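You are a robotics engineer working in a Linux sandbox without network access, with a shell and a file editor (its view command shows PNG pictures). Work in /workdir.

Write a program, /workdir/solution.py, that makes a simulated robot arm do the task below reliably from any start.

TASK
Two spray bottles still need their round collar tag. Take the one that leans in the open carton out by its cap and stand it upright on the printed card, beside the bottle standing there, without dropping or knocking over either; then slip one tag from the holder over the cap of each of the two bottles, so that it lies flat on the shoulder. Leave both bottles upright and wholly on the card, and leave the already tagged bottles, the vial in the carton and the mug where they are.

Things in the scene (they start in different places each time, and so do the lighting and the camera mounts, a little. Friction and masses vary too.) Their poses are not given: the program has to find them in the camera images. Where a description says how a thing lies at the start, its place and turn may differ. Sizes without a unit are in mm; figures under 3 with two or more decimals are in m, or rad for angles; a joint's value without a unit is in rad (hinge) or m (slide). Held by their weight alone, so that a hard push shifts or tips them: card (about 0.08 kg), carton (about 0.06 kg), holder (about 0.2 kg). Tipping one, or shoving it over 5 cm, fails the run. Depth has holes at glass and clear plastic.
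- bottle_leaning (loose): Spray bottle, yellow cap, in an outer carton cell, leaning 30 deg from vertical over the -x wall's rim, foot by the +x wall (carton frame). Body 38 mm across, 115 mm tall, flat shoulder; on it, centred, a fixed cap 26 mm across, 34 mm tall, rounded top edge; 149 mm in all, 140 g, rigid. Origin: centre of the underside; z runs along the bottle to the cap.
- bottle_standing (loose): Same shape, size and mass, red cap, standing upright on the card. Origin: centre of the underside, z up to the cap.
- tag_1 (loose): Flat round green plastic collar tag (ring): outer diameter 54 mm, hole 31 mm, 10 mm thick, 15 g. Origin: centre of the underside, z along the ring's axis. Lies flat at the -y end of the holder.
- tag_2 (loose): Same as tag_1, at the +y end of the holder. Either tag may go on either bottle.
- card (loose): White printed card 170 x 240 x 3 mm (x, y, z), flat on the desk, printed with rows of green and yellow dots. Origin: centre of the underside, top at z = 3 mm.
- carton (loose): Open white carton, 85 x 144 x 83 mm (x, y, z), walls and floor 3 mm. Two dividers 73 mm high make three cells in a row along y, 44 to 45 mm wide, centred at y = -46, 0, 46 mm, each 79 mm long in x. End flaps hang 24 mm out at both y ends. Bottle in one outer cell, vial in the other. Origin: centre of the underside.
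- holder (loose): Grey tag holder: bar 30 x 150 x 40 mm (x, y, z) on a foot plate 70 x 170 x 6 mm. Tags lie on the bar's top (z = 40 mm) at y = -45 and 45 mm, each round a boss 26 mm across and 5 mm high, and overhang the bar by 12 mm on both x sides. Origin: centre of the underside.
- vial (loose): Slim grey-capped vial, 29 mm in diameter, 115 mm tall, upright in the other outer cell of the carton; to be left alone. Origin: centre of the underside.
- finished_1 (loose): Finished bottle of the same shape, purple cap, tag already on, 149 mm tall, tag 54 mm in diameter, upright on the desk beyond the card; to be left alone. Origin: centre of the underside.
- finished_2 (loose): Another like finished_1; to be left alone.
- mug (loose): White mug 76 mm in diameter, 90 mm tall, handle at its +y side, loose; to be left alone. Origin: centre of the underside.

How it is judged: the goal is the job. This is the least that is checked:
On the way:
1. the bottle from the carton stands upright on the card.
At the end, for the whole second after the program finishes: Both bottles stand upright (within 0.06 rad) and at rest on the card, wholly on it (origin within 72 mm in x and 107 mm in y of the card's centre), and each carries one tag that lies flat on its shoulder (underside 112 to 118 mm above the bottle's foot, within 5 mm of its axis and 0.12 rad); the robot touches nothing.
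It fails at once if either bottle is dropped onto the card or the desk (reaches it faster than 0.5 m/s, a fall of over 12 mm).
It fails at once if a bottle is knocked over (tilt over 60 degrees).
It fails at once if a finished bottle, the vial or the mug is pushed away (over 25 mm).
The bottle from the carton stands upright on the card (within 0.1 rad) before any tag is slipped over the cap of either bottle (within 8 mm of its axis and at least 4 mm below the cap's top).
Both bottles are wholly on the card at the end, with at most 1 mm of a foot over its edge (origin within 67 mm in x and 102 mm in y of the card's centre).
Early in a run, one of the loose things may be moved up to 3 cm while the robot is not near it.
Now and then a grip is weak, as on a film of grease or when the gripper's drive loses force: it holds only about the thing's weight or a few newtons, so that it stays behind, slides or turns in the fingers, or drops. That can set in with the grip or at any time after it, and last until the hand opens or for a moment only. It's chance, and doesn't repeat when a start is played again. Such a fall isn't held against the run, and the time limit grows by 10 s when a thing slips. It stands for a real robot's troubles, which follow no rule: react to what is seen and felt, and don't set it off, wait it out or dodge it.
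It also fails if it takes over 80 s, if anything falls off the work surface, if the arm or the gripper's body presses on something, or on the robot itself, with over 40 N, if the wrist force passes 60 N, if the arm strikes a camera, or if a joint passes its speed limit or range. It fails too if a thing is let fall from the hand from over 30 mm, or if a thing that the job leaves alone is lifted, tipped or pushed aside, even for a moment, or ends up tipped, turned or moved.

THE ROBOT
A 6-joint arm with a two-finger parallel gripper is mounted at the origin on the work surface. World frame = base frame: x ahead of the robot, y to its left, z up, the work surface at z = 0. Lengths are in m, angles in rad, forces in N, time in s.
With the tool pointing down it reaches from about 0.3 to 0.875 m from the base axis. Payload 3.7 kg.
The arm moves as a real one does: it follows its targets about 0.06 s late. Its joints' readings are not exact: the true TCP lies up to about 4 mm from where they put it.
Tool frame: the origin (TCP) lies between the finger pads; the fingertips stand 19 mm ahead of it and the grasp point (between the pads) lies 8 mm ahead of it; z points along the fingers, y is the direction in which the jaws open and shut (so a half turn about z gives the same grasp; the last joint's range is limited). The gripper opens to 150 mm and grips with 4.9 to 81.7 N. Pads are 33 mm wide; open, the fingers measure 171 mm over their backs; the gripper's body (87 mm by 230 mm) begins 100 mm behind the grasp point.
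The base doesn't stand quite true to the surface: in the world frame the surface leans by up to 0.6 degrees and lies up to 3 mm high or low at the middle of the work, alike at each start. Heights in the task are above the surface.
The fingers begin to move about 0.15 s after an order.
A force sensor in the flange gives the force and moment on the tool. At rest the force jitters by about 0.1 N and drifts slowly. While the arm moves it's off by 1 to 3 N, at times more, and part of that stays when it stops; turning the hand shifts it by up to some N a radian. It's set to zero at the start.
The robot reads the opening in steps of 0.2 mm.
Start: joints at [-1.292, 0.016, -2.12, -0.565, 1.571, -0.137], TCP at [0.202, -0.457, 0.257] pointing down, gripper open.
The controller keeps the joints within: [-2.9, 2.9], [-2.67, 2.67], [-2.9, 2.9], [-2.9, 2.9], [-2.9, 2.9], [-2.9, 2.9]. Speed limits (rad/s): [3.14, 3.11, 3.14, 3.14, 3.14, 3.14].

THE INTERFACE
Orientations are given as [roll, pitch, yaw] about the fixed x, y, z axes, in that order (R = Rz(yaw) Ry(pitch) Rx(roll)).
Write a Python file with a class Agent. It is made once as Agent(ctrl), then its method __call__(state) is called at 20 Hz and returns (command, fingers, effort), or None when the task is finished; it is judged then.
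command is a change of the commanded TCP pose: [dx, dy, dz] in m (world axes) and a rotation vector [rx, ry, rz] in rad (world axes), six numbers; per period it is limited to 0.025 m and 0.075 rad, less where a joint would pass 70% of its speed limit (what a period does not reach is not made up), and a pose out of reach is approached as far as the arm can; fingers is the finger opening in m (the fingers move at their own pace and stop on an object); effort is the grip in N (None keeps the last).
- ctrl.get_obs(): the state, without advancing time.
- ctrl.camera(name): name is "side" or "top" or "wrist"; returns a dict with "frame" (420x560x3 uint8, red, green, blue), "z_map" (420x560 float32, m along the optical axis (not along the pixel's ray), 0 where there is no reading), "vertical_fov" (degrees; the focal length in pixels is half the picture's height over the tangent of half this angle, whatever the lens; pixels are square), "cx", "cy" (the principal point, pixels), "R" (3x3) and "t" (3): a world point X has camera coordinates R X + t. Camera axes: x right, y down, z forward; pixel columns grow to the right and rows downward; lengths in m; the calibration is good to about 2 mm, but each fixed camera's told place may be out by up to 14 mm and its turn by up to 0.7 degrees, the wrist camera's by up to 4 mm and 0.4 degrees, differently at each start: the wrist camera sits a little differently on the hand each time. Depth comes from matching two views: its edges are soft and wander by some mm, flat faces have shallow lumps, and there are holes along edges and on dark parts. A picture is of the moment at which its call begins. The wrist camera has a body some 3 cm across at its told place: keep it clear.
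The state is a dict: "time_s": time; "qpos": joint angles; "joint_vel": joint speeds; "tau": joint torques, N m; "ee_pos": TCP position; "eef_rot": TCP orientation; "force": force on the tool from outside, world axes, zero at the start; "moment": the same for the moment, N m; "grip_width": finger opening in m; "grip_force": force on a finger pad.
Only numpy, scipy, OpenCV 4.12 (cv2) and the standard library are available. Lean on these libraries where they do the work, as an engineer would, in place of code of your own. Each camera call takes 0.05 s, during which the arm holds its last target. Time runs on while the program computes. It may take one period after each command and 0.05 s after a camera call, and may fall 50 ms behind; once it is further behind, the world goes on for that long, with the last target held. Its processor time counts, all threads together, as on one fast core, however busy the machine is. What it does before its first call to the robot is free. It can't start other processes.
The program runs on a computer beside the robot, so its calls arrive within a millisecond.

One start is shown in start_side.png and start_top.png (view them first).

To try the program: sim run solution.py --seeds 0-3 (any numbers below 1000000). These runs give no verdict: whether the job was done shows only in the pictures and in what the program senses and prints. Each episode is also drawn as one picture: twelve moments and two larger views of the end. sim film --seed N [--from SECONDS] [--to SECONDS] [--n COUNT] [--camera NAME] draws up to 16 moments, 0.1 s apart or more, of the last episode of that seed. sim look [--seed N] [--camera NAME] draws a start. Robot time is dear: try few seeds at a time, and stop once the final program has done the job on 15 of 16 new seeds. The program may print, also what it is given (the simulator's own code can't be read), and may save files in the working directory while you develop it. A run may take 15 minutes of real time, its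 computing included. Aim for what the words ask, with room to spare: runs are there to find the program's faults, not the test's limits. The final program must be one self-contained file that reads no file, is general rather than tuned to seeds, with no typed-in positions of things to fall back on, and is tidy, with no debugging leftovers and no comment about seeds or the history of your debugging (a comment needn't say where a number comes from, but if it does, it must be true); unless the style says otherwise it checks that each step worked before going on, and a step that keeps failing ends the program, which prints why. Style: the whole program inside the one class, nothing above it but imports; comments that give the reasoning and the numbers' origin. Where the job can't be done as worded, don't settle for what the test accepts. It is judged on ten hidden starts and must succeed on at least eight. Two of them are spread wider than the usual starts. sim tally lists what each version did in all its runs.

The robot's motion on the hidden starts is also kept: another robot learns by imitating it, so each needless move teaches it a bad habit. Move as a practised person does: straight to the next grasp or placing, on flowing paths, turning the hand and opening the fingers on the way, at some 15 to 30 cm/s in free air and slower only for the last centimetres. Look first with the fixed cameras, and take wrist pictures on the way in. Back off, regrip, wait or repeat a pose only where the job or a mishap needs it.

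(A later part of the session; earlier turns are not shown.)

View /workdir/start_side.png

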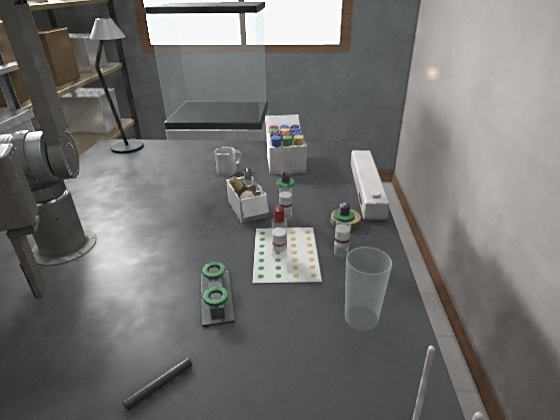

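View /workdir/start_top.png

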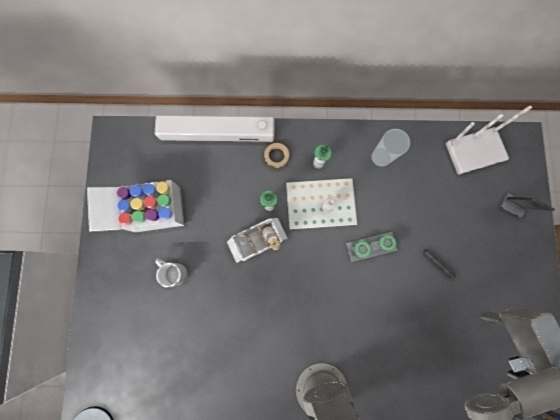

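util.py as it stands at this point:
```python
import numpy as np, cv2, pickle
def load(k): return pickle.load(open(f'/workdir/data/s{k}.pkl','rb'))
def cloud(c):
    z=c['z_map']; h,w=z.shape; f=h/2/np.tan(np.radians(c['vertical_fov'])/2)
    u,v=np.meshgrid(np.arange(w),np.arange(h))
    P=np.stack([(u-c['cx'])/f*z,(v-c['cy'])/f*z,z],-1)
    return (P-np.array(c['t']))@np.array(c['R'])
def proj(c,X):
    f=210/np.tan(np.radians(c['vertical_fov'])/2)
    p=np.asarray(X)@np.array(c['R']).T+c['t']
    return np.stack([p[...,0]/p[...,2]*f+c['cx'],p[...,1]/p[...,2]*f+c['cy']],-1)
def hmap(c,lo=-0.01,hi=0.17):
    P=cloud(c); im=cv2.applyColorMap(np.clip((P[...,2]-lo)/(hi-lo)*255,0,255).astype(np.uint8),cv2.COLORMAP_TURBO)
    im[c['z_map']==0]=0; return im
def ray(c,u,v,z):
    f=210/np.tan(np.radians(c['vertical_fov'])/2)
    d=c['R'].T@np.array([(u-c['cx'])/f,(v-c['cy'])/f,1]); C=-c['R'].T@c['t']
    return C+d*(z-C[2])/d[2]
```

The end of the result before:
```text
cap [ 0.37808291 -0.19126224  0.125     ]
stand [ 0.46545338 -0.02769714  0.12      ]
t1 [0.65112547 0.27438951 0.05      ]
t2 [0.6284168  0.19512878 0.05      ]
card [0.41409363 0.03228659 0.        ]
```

```bash
cd /workdir; sed -i 's/CAP/[.378,-.191,.125]/; s/(ST)/([.465,-.028])/; s/(TG)/([.628,.195])/' ex.py; sed -i 's/R=D(1.3)/R=D(1.3-0)/' ex.py; sim run ex.py --seeds 1; python3 -c "
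from util import *
log,pics=pickle.load(open('ex.pkl','rb'))
ims=[np.vstack([pics[n][0]['frame'][...,::-1],hmap(pics[n][0])]) for n in ('cap15','cap7','st28','st19','t22','t11')]
cv2.imwrite('pics/z.png',np.vstack([np.hstack(ims[:3]),np.hstack(ims[3:])]))
for s in log[::6]: print(round(s['time_s'],2),np.round(s['qpos'],2),np.round(s['ee_pos'],3),np.round(s['ee_pos']-s['cmd'],4),np.round(s['force'],1),np.round(s['moment'],3),s['grip_width'])
"
```

View /workdir/pics/z.png

```text
seed 1: ran (12.75 s)
  peaks (forces smoothed over 0.04 s; joint_speed as a share of its limit): {'wrist_N': 2.08, 'joint_speed': 0.6}
seed 1 drawn, picture: /workdir/pics/film_11_1.png
1 run
0.0 [-1.29  0.02 -2.12 -0.56  1.57 -0.14] [ 0.202 -0.457  0.257] [0. 0. 0.] [0. 0. 0.] [0.012 0.008 0.004] 0.149947
0.35 [-1.29  0.   -2.15 -0.58  1.58 -0.17] [ 0.205 -0.451  0.257] [-0.0014 -0.0036  0.0001] [-0.1 -0.1  0.5] [-0.02   0.021 -0.001] 0.130851
0.65 [-1.28 -0.06 -2.23 -0.65  1.62 -0.27] [ 0.214 -0.425  0.257] [-0.0022 -0.0055  0.0003] [ 0.5  0.7 -0.5] [0.016 0.062 0.016] 0.07812
0.95 [-1.26 -0.14 -2.35 -0.73  1.69 -0.43] [ 0.229 -0.388  0.257] [-0.0028 -0.007   0.0003] [0.7 1.6 0.8] [0.049 0.156 0.018] 0.060108999999999996
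1.25 [-1.24 -0.24 -2.47 -0.8   1.77 -0.61] [ 0.246 -0.343  0.256] [-0.0031 -0.0076  0.0003] [0.8 2.7 1.6] [0.059 0.239 0.051] 0.059891999999999994
1.55 [-1.21 -0.33 -2.58 -0.84  1.87 -0.8 ] [ 0.265 -0.297  0.256] [-0.0031 -0.0073  0.0002] [0.4 4.8 2. ] [0.045 0.351 0.06 ] 0.059891999999999994
1.85 [-1.18 -0.41 -2.66 -0.86  1.95 -0.97] [ 0.281 -0.254  0.256] [-0.0027 -0.0062  0.0003] [0.5 5.8 4.1] [0.015 0.418 0.088] 0.059891999999999994
2.15 [-1.15 -0.47 -2.71 -0.86  2.02 -1.1 ] [ 0.295 -0.221  0.256] [-0.0017 -0.0046  0.0009] [-0.5  7.3  1.9] [-0.012  0.46   0.104] 0.059891999999999994
2.45 [-1.13 -0.5  -2.73 -0.85  2.06 -1.17] [ 0.302 -0.201  0.255] [-0.0005 -0.0016  0.0006] [-1.   6.3  2.5] [-0.05   0.51   0.112] 0.059891999999999994
2.75 [-1.13 -0.51 -2.74 -0.85  2.06 -1.18] [ 0.303 -0.199  0.255] [ 0.     -0.0001  0.0004] [-0.9  6.4  2.2] [-0.073  0.519  0.092] 0.059891999999999994
3.1 [-1.1  -0.4  -2.79 -1.04  2.06 -1.15] [ 0.313 -0.199  0.242] [-0.003  -0.0015  0.0093] [-1.6  6.7  2.8] [-0.068  0.516  0.118] 0.059891999999999994
3.4 [-1.03 -0.02 -2.89 -1.55  2.04 -1.07] [ 0.334 -0.195  0.202] [-0.0031 -0.0001  0.0059] [-0.8  6.4  3.1] [-0.065  0.487  0.119] 0.059891999999999994
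3.7 [-1.    0.14 -2.9  -1.71  2.03 -1.04] [ 0.345 -0.197  0.188] [ 0.0019 -0.0029  0.0027] [-1.1  6.5  1.4] [-0.092  0.536  0.108] 0.059891999999999994
4.05 [-0.98  0.11 -2.89 -1.68  2.02 -1.02] [ 0.347 -0.196  0.192] [-0.0002 -0.007   0.0034] [-1.4  6.9  1.7] [-0.112  0.572  0.09 ] 0.059891999999999994
4.35 [-0.84 -0.02 -2.82 -1.5   1.92 -0.88] [ 0.364 -0.173  0.206] [-0.0021 -0.01    0.0022] [-0.4  6.1  2.4] [-0.061  0.459  0.096] 0.059891999999999994
4.65 [-0.64 -0.15 -2.67 -1.2   1.79 -0.67] [ 0.391 -0.136  0.227] [-0.0028 -0.0111  0.0025] [1.4 5.3 1.9] [-0.04   0.33   0.106] 0.059891999999999994
4.95 [-0.44 -0.19 -2.48 -0.89  1.67 -0.47] [ 0.422 -0.095  0.251] [-0.0025 -0.0107  0.0031] [0.3 5.4 0.4] [0.025 0.203 0.109] 0.059891999999999994
5.25 [-0.3  -0.16 -2.28 -0.63  1.6  -0.31] [ 0.449 -0.058  0.273] [-0.001  -0.0088  0.005 ] [ 1.7  7.1 -1. ] [0.041 0.064 0.107] 0.059891999999999994
5.55 [-0.23 -0.11 -2.15 -0.48  1.58 -0.23] [ 0.466 -0.035  0.286] [ 0.0016 -0.0056  0.0068] [3.1 6.4 0.4] [ 0.072 -0.028  0.105] 0.059891999999999994
5.85 [-0.22 -0.1  -2.13 -0.45  1.57 -0.22] [ 0.467 -0.032  0.286] [ 0.0024 -0.0038  0.0061] [2.1 6.2 0.1] [ 0.047 -0.034  0.103] 0.059891999999999994
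6.2 [-0.22 -0.07 -2.18 -0.53  1.57 -0.22] [ 0.467 -0.032  0.265] [ 0.0024 -0.004   0.0136] [1.7 7.5 1.3] [ 0.041 -0.021  0.134] 0.059891999999999994
6.5 [-0.22  0.01 -2.28 -0.71  1.57 -0.22] [ 0.466 -0.032  0.215] [ 0.0013 -0.0038  0.0112] [ 2.7  5.8 -0.4] [ 0.041 -0.041  0.117] 0.059891999999999994
6.8 [-0.22  0.06 -2.32 -0.8   1.57 -0.22] [ 0.466 -0.032  0.193] [ 0.001  -0.0038  0.0031] [ 2.3  6.7 -0.6] [ 0.037 -0.045  0.11 ] 0.059891999999999994
7.15 [-0.22  0.04 -2.3  -0.76  1.57 -0.25] [ 0.466 -0.032  0.203] [ 0.0014 -0.0039 -0.0028] [ 2.   8.2 -1.3] [ 0.046 -0.02   0.111] 0.063798
7.45 [-0.22 -0.04 -2.22 -0.6   1.57 -0.38] [ 0.468 -0.032  0.247] [ 0.0032 -0.0044  0.0015] [2.5 7.7 1.2] [ 0.046 -0.007  0.131] 0.079856
7.75 [-0.22 -0.06 -2.19 -0.56  1.57 -0.42] [ 0.468 -0.032  0.256] [ 0.0026 -0.0043  0.0061] [2.3 7.  0.5] [ 0.06  -0.017  0.137] 0.08007299999999999
8.05 [-0.2  -0.04 -2.19 -0.57  1.57 -0.44] [ 0.472 -0.024  0.253] [-0.001  -0.0077  0.0049] [ 0.6  8.2 -0.5] [ 0.05  -0.008  0.122] 0.08007299999999999
8.35 [-0.13  0.01 -2.15 -0.58  1.57 -0.51] [0.493 0.003 0.25 ] [-0.002  -0.0097  0.0057] [0.1 8.2 0. ] [ 0.036 -0.008  0.128] 0.08007299999999999
8.65 [-0.05  0.09 -2.08 -0.59  1.57 -0.62] [0.521 0.043 0.245] [-0.0031 -0.0109  0.0058] [-0.   9.2 -0.1] [ 0.068 -0.002  0.135] 0.08007299999999999
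8.95 [ 0.03  0.19 -1.99 -0.6   1.57 -0.75] [0.554 0.088 0.239] [-0.0031 -0.011   0.0058] [-1.4 10.2 -0.7] [ 0.067 -0.007  0.14 ] 0.08007299999999999
9.25 [ 0.11  0.28 -1.88 -0.59  1.57 -0.9 ] [0.587 0.132 0.233] [-0.0021 -0.0099  0.0058] [-1.  11.   0.7] [ 0.106 -0.     0.156] 0.08007299999999999
9.55 [ 0.16  0.36 -1.78 -0.57  1.57 -1.02] [0.613 0.168 0.228] [-0.0007 -0.0077  0.0054] [-2.2 11.8  0.5] [0.106 0.005 0.148] 0.08007299999999999
9.85 [ 0.19  0.4  -1.72 -0.55  1.57 -1.1 ] [0.628 0.189 0.225] [ 0.0013 -0.0051  0.005 ] [-3.5 11.   0.4] [ 0.118 -0.004  0.158] 0.08007299999999999
10.15 [ 0.19  0.41 -1.71 -0.55  1.57 -1.11] [0.63  0.191 0.225] [ 0.0024 -0.0038  0.0049] [-3.5 10.8 -0.2] [0.087 0.026 0.138] 0.08007299999999999
10.5 [ 0.19  0.43 -1.74 -0.6   1.57 -1.11] [0.631 0.191 0.209] [ 0.0026 -0.0038  0.0131] [-2.5 11.3  0.5] [ 0.105 -0.002  0.147] 0.08007299999999999
10.8 [ 0.19  0.5  -1.8  -0.72  1.57 -1.11] [0.63  0.191 0.162] [ 0.0017 -0.0039  0.0129] [-4.1 12.3  0. ] [0.112 0.004 0.145] 0.08007299999999999
11.1 [ 0.19  0.57 -1.84 -0.83  1.57 -1.11] [0.629 0.191 0.12 ] [ 0.0012 -0.0041  0.0072] [-3.8 11.2 -0. ] [0.099 0.021 0.139] 0.08007299999999999
11.4 [ 0.19  0.59 -1.84 -0.85  1.57 -1.11] [0.63  0.191 0.114] [ 0.0018 -0.004   0.0042] [-3.2 10.9  0.3] [0.095 0.016 0.156] 0.08007299999999999
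```

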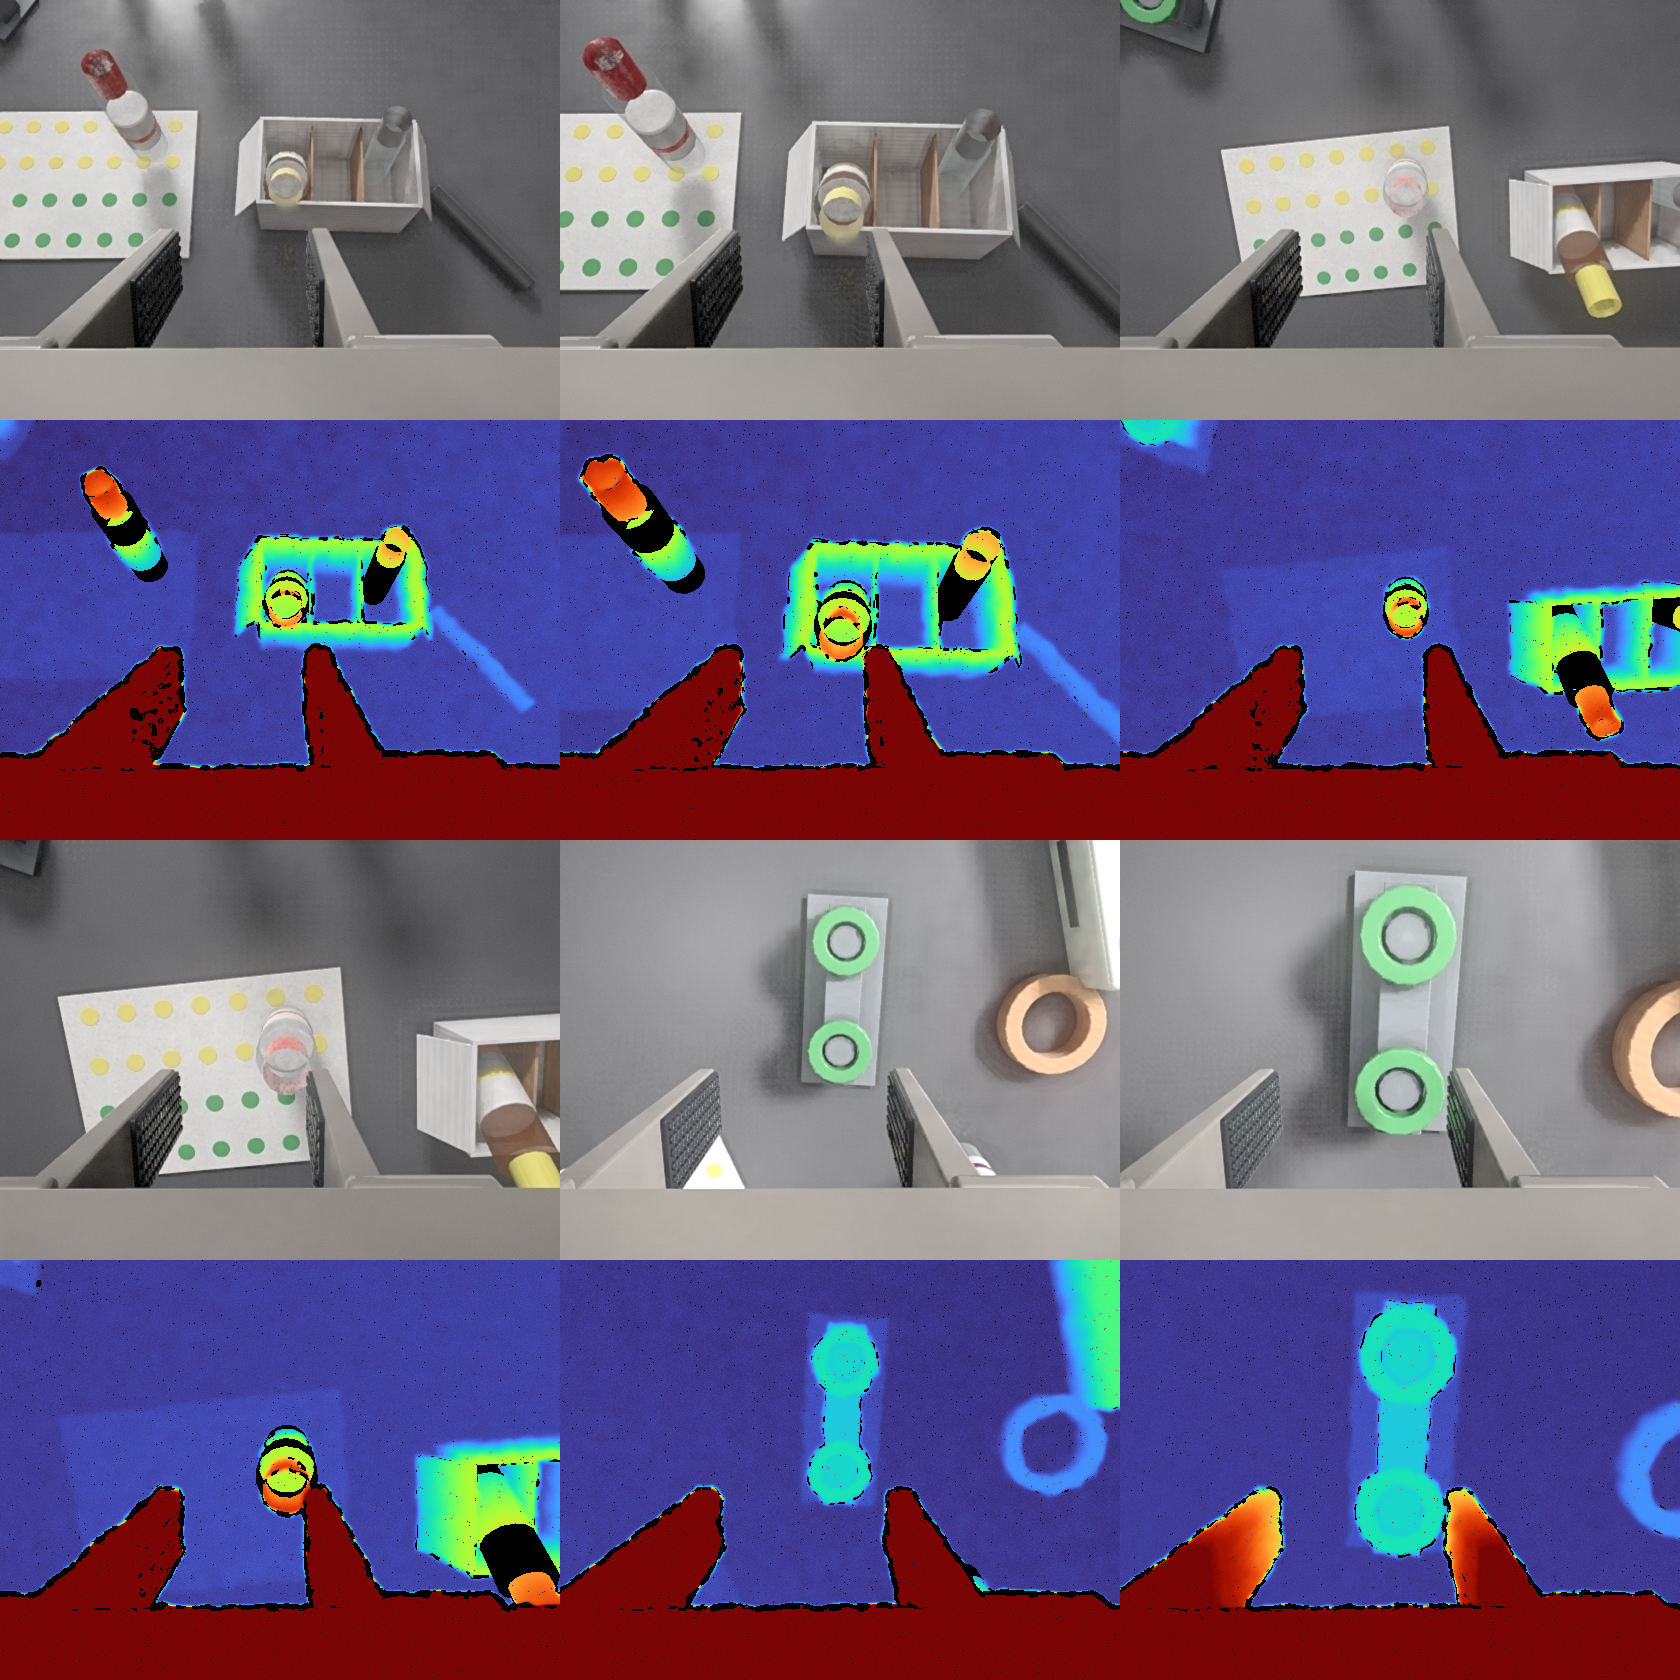

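```bash
cd /workdir; python3 -c "
from util import *
log,pics=pickle.load(open('ex.pkl','rb'))
L=[('cap7',283,200),('cap7',70,90),('st28',285,190),('st19',285,210),('st28',470,270)]
ims=[np.vstack([cv2.resize(i[y-60:y+60,x-45:x+45],None,fx=4,fy=4,interpolation=cv2.INTER_NEAREST) for i in (pics[n][0]['frame'][...,::-1],hmap(pics[n][0],.06,.16))]) for n,x,y in L]
cv2.imwrite('pics/z.png',np.hstack(ims))
"
cat > kin.py <<'E'
import numpy as np,pickle
from scipy.spatial.transform import Rotation as Ro
from scipy.optimize import least_squares
log,pics=pickle.load(open('ex.pkl','rb'))
Q=np.array([s['qpos'] for s in log]);P=np.array([s['ee_pos'] for s in log]);RR=Ro.from_euler('xyz',[s['eef_rot'] for s in log])
import itertools
r=lambda a,q:Ro.from_euler(a,q[:,None])
best=[]
for s2,s3,s4,s5,s6 in itertools.product((1,-1),repeat=5):
  for o in (0,1,2,3):
   for o5 in (0,1,2,3):
    a=s2*Q[:,1]+s3*Q[:,2]+s4*Q[:,3]+o*np.pi/2
    M=r('z',Q[:,0])*r('y',a)*r('x',s5*Q[:,4]+o5*np.pi/2)*r('z',s6*Q[:,5])
    E=M.inv()*RR; m=E.mean(); best.append(((E*m.inv()).magnitude().max(),s2,s3,s4,s5,s6,o,o5,np.round(m.as_euler('xyz'),3)))
best.sort(key=lambda t:t[0]); print(*best[:5],sep='\n')
_,s2,s3,s4,s5,s6,o,o5,_=best[0]
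F1=r('z',Q[:,0]);F2=F1*r('y',s2*Q[:,1]);F3=F2*r('y',s3*Q[:,2]);F4=F3*r('y',s4*Q[:,3]+o*np.pi/2)
cols=[np.tile([0,0,1.],(len(Q),1)),F1.apply([0,1,0]),F2.apply([0,0,1]),F3.apply([0,0,1]),F4.apply([1,0,0]),RR.apply([0,0,1])]
A=np.stack([c.ravel() for c in cols],1);x=np.linalg.lstsq(A,P.ravel(),rcond=None)[0];print(x,np.abs(A@x-P.ravel()).max())
E
python3 kin.py
```

View /workdir/pics/z.png

View /workdir/pics/film_11_1.png

```text
(np.float64(7.495806585151517e-16), 1, -1, 1, -1, 1, 1, 1, array([0.   , 0.   , 3.142]))
(np.float64(7.751284289992159e-16), 1, -1, 1, -1, -1, 1, 3, array([ 3.142,  0.   , -3.142]))
(np.float64(1.0934035925499987e-15), 1, -1, 1, 1, -1, 3, 3, array([-3.142,  0.   ,  0.   ]))
(np.float64(1.1846918664267697e-15), 1, -1, 1, 1, 1, 3, 1, array([ 0., -0.,  0.]))
(np.float64(0.391955638464221), -1, 1, -1, 1, 1, 1, 1, array([-0.109,  0.083, -0.059]))
[ 0.27463  0.06821  0.41561  0.32682 -0.2126   0.25776] 1.1102230246251565e-15
```

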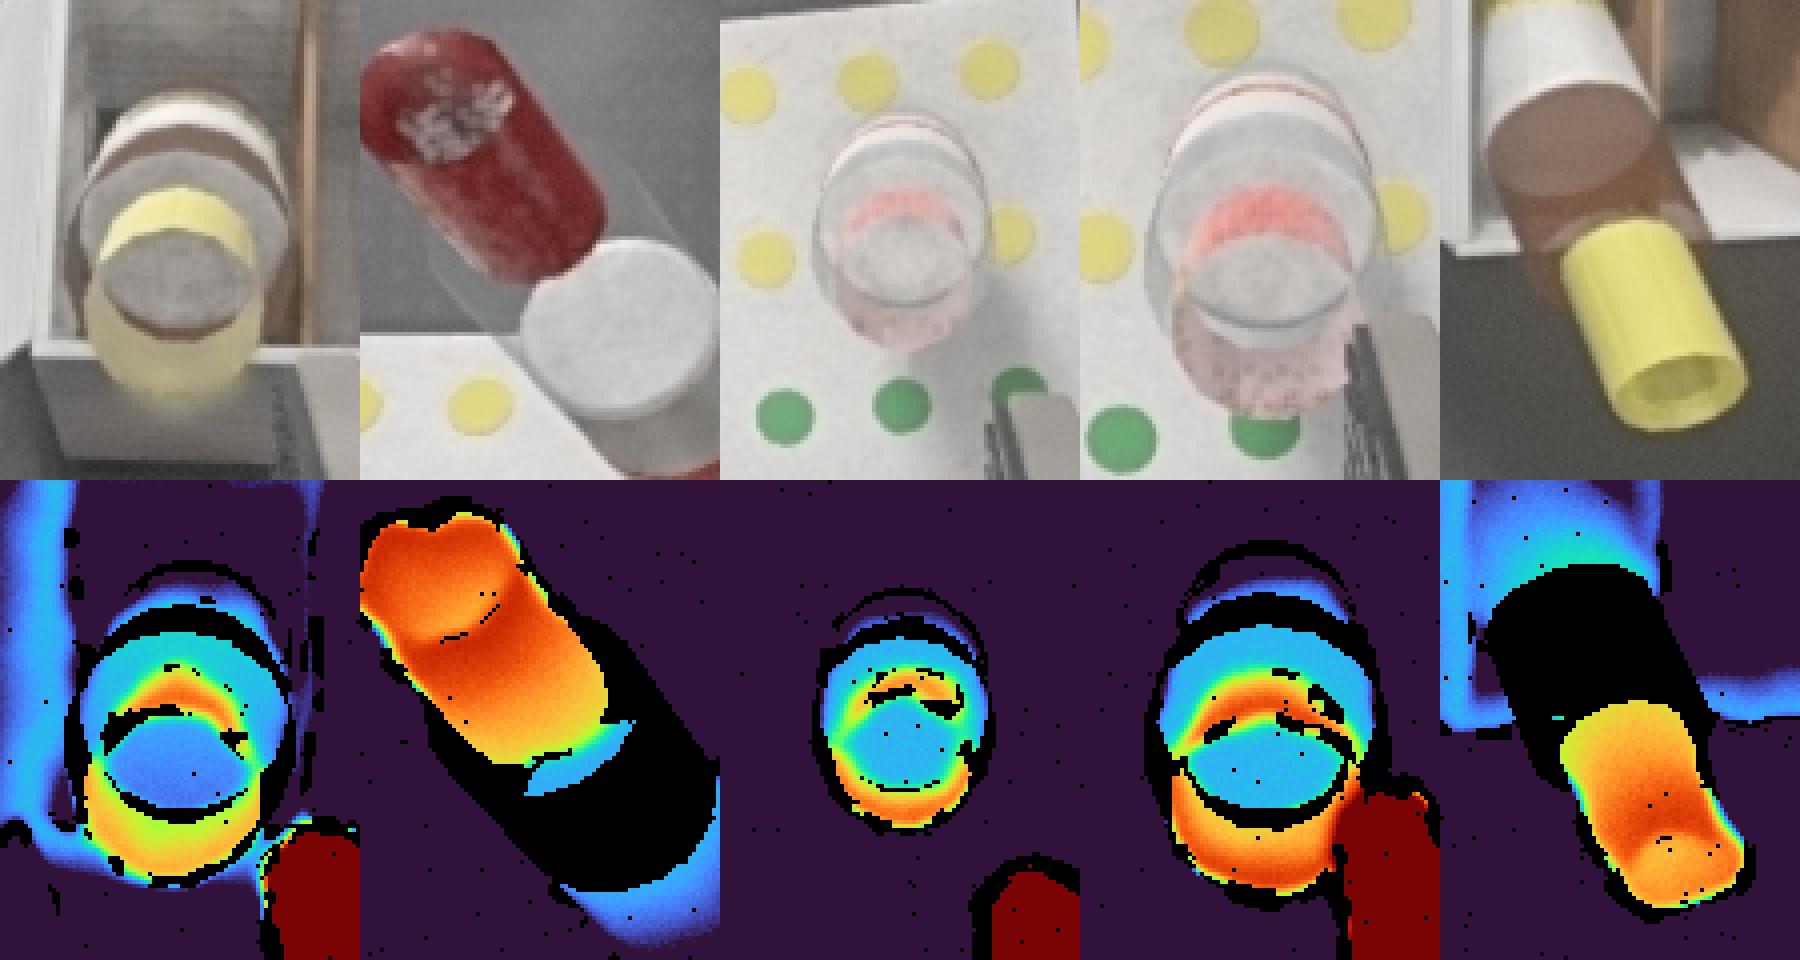

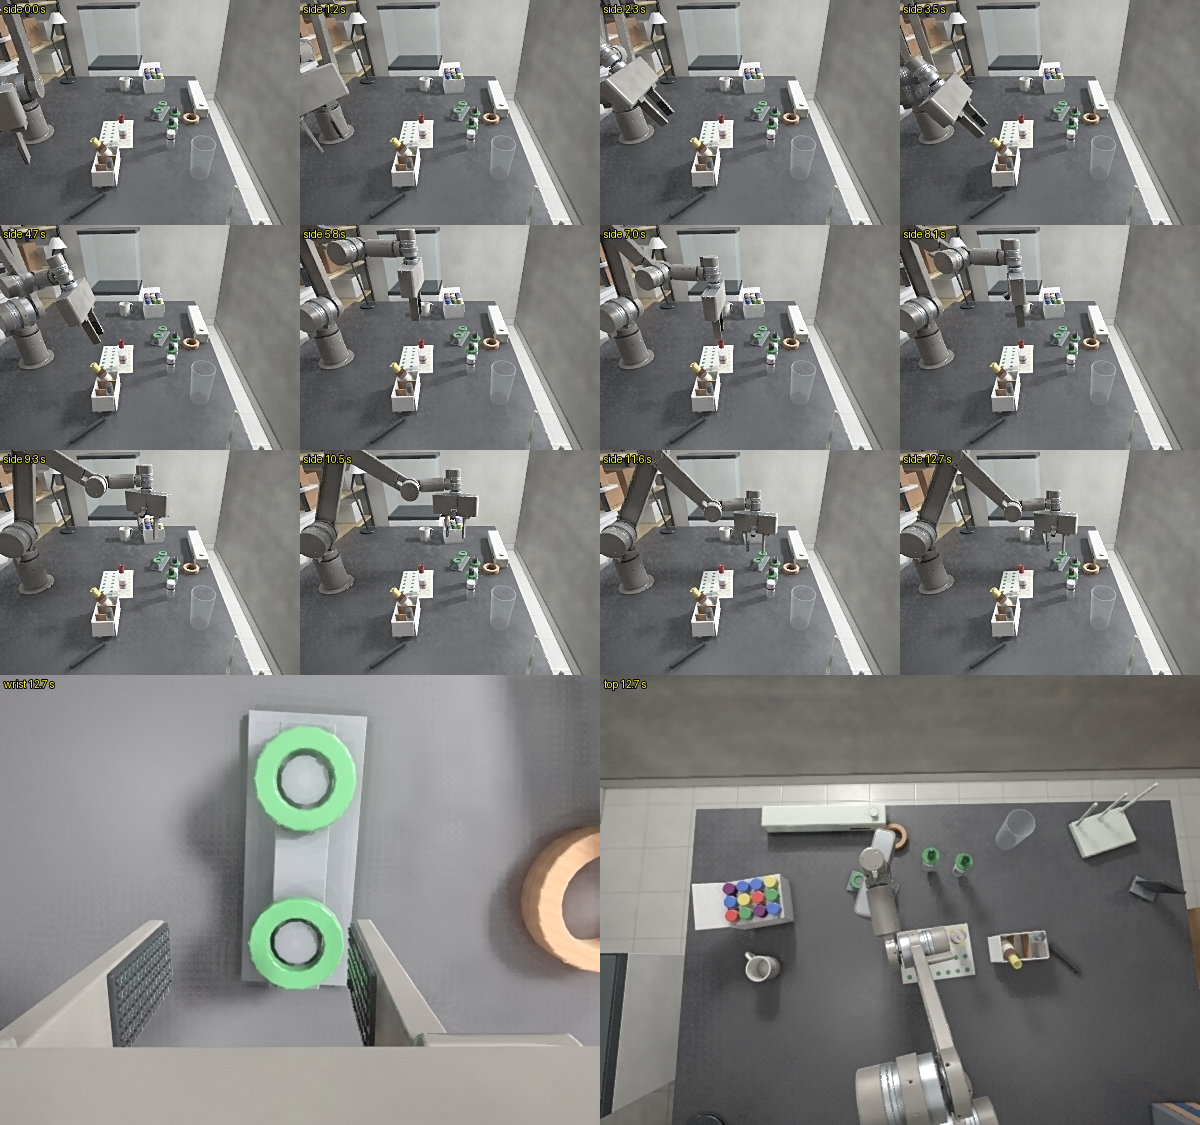

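```bash
cd /workdir; cat > a1.py <<'E'
from util import *
from scipy.optimize import least_squares
from scipy.spatial.transform import Rotation as Ro
log,pics=pickle.load(open('ex.pkl','rb'))
ims=[]
for n in ('cap15','cap7','st28','st19'):
    c=pics[n][0];P=cloud(c);ok=c['z_map']>0
    r=np.hypot(P[...,0]-.47,P[...,1]+.02)
    card=ok&(r>.03)&(r<.045)&(P[...,2]<.02); z0=np.median(P[card][:,2])
    m=ok&(r<.04)&(P[...,2]>.01)&(P[...,2]<.17);X=P[m]-[0,0,z0]
    cp=X[X[:,2]>.118]
    s=least_squares(lambda p:np.hypot(*(cp[:,:2]-p[:2]).T)-p[2],[*cp[:,:2].mean(0),.013],loss='cauchy',f_scale=.0007).x
    top=X[(abs(X[:,2]-.085)<.01)]
    print(n,z0,s,np.median(top[:,2]),len(cp))
    im=np.full((800,300,3),255,np.uint8)
    for z in range(0,160,10): cv2.line(im,(0,790-z*5),(300,790-z*5),(200,200,200)); cv2.putText(im,str(z),(260,790-z*5),0,.4,(0,0,0))
    for rr in (13,19): cv2.line(im,(rr*8,0),(rr*8,800),(200,200,255))
    for x,col in zip(X,c['frame'][m]): cv2.circle(im,(int(np.hypot(*(x[:2]-s[:2]))*8000),int(790-x[2]*5000)),1,tuple(int(v*.7) for v in col[::-1]),-1)
    ims.append(im)
cv2.imwrite('pics/z.png',np.hstack(ims))
ims=[]
for k in range(10):
    d=load(k);c=d['wrist'];R=Ro.from_euler('xyz',d['st']['eef_rot']).as_matrix()
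    T=(cloud(c)-d['st']['ee_pos'])@R;ok=(c['z_map']>0)&(T[...,2]<.04)
    ok=cv2.erode(ok.astype(np.uint8),np.ones((3,3)))>0
    X=T[ok]
    pad=X[(abs(X[:,0])<.01)&(X[:,2]>-.02)&(X[:,2]<.01)]
    yl,yr=np.median(pad[pad[:,1]>0,1]),np.median(pad[pad[:,1]<0,1])
    y0=(yl+yr)/2
    fr=X[(abs(abs(X[:,1]-y0)-.082)<.002)&(X[:,2]>-.04)&(X[:,2]<0)]
    body=X[(abs(X[:,1])<.05)&(X[:,2]<-.06)&(X[:,2]>-.12)]
    print(k,np.round(1000*np.array([y0,yl-yr,np.median(fr[fr[:,1]>0,0]),np.median(fr[fr[:,1]<0,0]),np.percentile(X[X[:,1]>0,2],99.9),np.percentile(X[X[:,1]<0,2],99.9),np.median(body[:,0]),np.percentile(body[:,2],97)]),1))
    if k<3:
      im=np.full((500,1500,3),255,np.uint8)
      for x in X: im[int(np.clip(350+x[2]*3000,0,499)),int(np.clip(400+x[1]*3000,0,799))]=0; im[int(np.clip(350+x[2]*3000,0,499)),int(np.clip(1100+x[0]*3000,0,1499))]=0
      ims.append(im)
cv2.imwrite('pics/w.png',np.vstack(ims))
E
python3 a1.py
```

View /workdir/pics/z.png

View /workdir/pics/w.png

```text
cap15 0.002845975958007058 [ 0.47372902 -0.04857074  0.01260758] 0.0803496967003273 1174
cap7 0.0031243000738228363 [ 0.47285323 -0.04790406  0.01247053] 0.08034453431994687 1974
st28 0.0043249241856163495 [ 0.47203768 -0.04846021  0.01273297] 0.08098622262737493 259
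st19 0.004449437340381269 [ 0.47250378 -0.04776257  0.01200164] 0.08058959270472149 961
0 [  -0.4  150.8   13.8   13.1   14.2   16.7   23.9 -107.4]
1 [  -4.3  150.6   14.7   13.7   14.    16.2   24.7 -110.3]
2 [  -1.8  150.3   15.8   15.8   12.2   16.9   26.4 -109.3]
3 [  -0.7  150.8   12.8   13.1   14.5   17.7   23.3 -108.3]
4 [  -1.4  150.7   17.2   16.5   16.8   19.1   27.3 -107. ]
5 [  -0.3  150.7   18.6   19.1   14.6   19.7   29.2 -108. ]
6 [  -0.3  150.9   16.2   15.5   12.7   15.7   26.1 -110.8]
7 [  -2.3  150.    16.2   15.3   14.3   17.2   26.4 -109.7]
8 [  -2.6  151.7   14.7   14.4   13.6   19.    25.2 -109.4]
9 [   0.2  151.4   15.6   15.4   14.6   16.8   25.7 -109.5]
```

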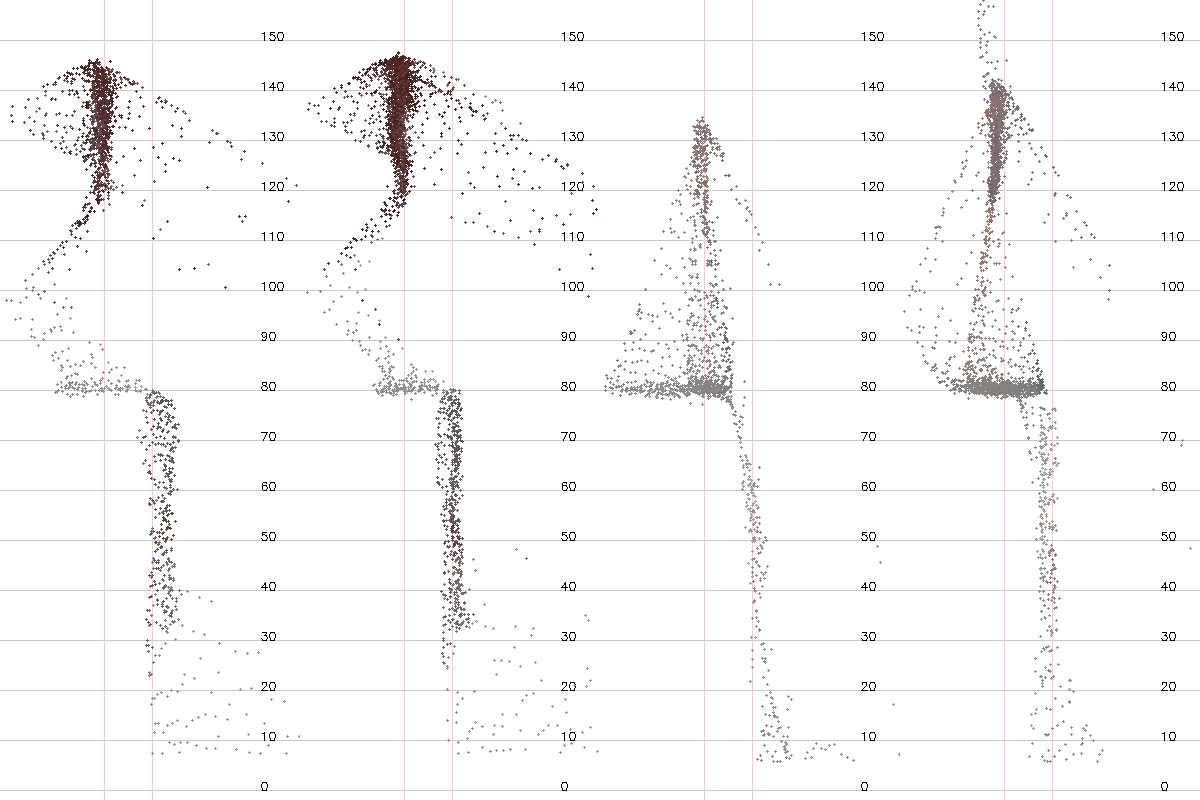

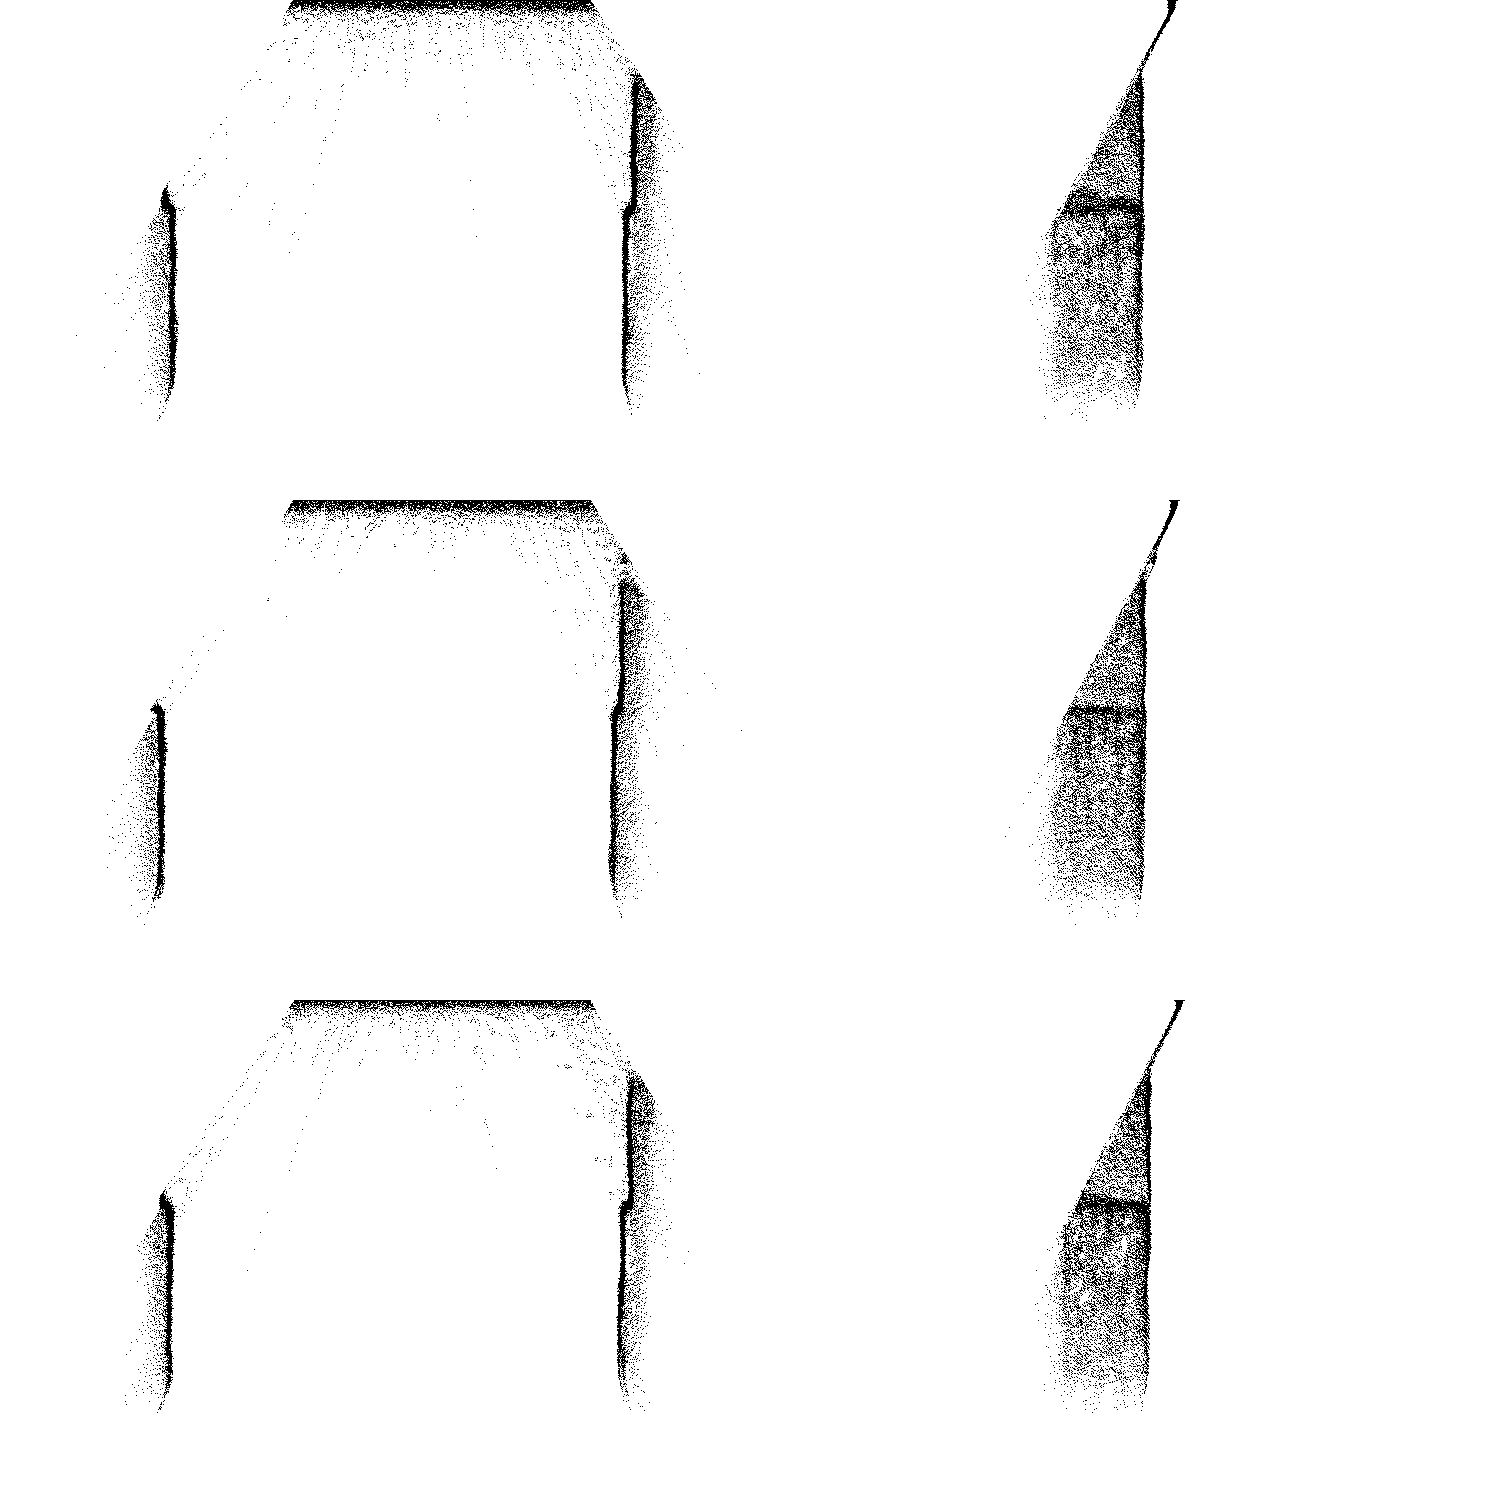

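```bash
cd /workdir; cat > a2.py <<'E'
from util import *
for k in range(10):
    d=load(k);o=[]
    for n in ('top','side','wrist'):
        c=d[n];P=cloud(c)[c['z_map']>0]
        m=(abs(P[:,2])<.04)
        if n!='wrist': m&=(P[:,0]>.2)&(P[:,0]<.8)&(abs(P[:,1])<.5)
        X=P[m];A=np.c_[X[:,0]-.5,X[:,1],np.ones(len(X))];w=np.ones(len(X),bool)
        for s in (.02,.01,.005,.005): x=np.linalg.lstsq(A[w],X[w,2],rcond=None)[0];w=abs(A@x-X[:,2])<s
        o+=list(x*1000)
    print(np.round(o,1))
d=load(2)
ims=[np.hstack([hmap(load(k)[n],0,.2) for n in('top','side')]) for k in (2,4)]
cv2.imwrite('pics/z.png',cv2.resize(np.vstack(ims),None,fx=1.5,fy=1.5))
c=d['side']; print([np.round(ray(c,378,336,0),3)]); b=ray(c,372,335,0)
for h in (.14,.16,.18): print(h,proj(c,b+[0,0,h]))
for n in ('top','side'):
  P=cloud(d[n]);m=(abs(P[...,0]-.62)<.1)&(abs(P[...,1]-.58)<.1)&(d[n]['z_map']>0);print(np.percentile(P[m][:,2],[50,90,99]))
E
python3 a2.py
```

View /workdir/pics/z.png

```text
[ -9.4  -5.1   1.4 -16.5  -1.5  -1.6   1.1  -6.7   3.2]
[ -8.9   3.2  -9.1 -10.9  -9.2  -6.4  -2.8  -8.3   1.6]
[ -7.9 -14.9   7.4  -2.8 -17.4 -10.5  -1.4  -7.2   3.8]
[ -1.3  -4.6   8.8   3.8  -2.    0.9  -6.  -11.4  -1.6]
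[ -9.5  -6.  -16.8 -12.7  -0.9   0.8  -3.2  -7.9  -1.3]
[ -6.   -6.5  -6.2  -4.7  -1.9   8.4  -3.4 -10.5  -1. ]
[ -4.4 -16.1   8.2   2.   -8.1   2.4  -2.3  -7.5   5.9]
[ 3.4 -7.8  7.  -6.  -5.4  3.3 -6.5 -7.1  3.6]
[ -5.7  -7.9  -1.7 -10.9 -12.6  -2.1  -6.8 -10.5  -1.5]
[ -3.1  -8.9   5.6 -11.    2.3  -5.6  -2.4 -14.4  -2.5]
[array([ 0.816, -0.269,  0.   ])]
0.14 [381.50299475 284.15758845]
0.16 [383.01967773 276.04311272]
0.18 [384.58146168 267.68734025]
[0.11825881 0.1371539  0.1424028 ]
[0.05383102 0.11270355 0.11794495]
```

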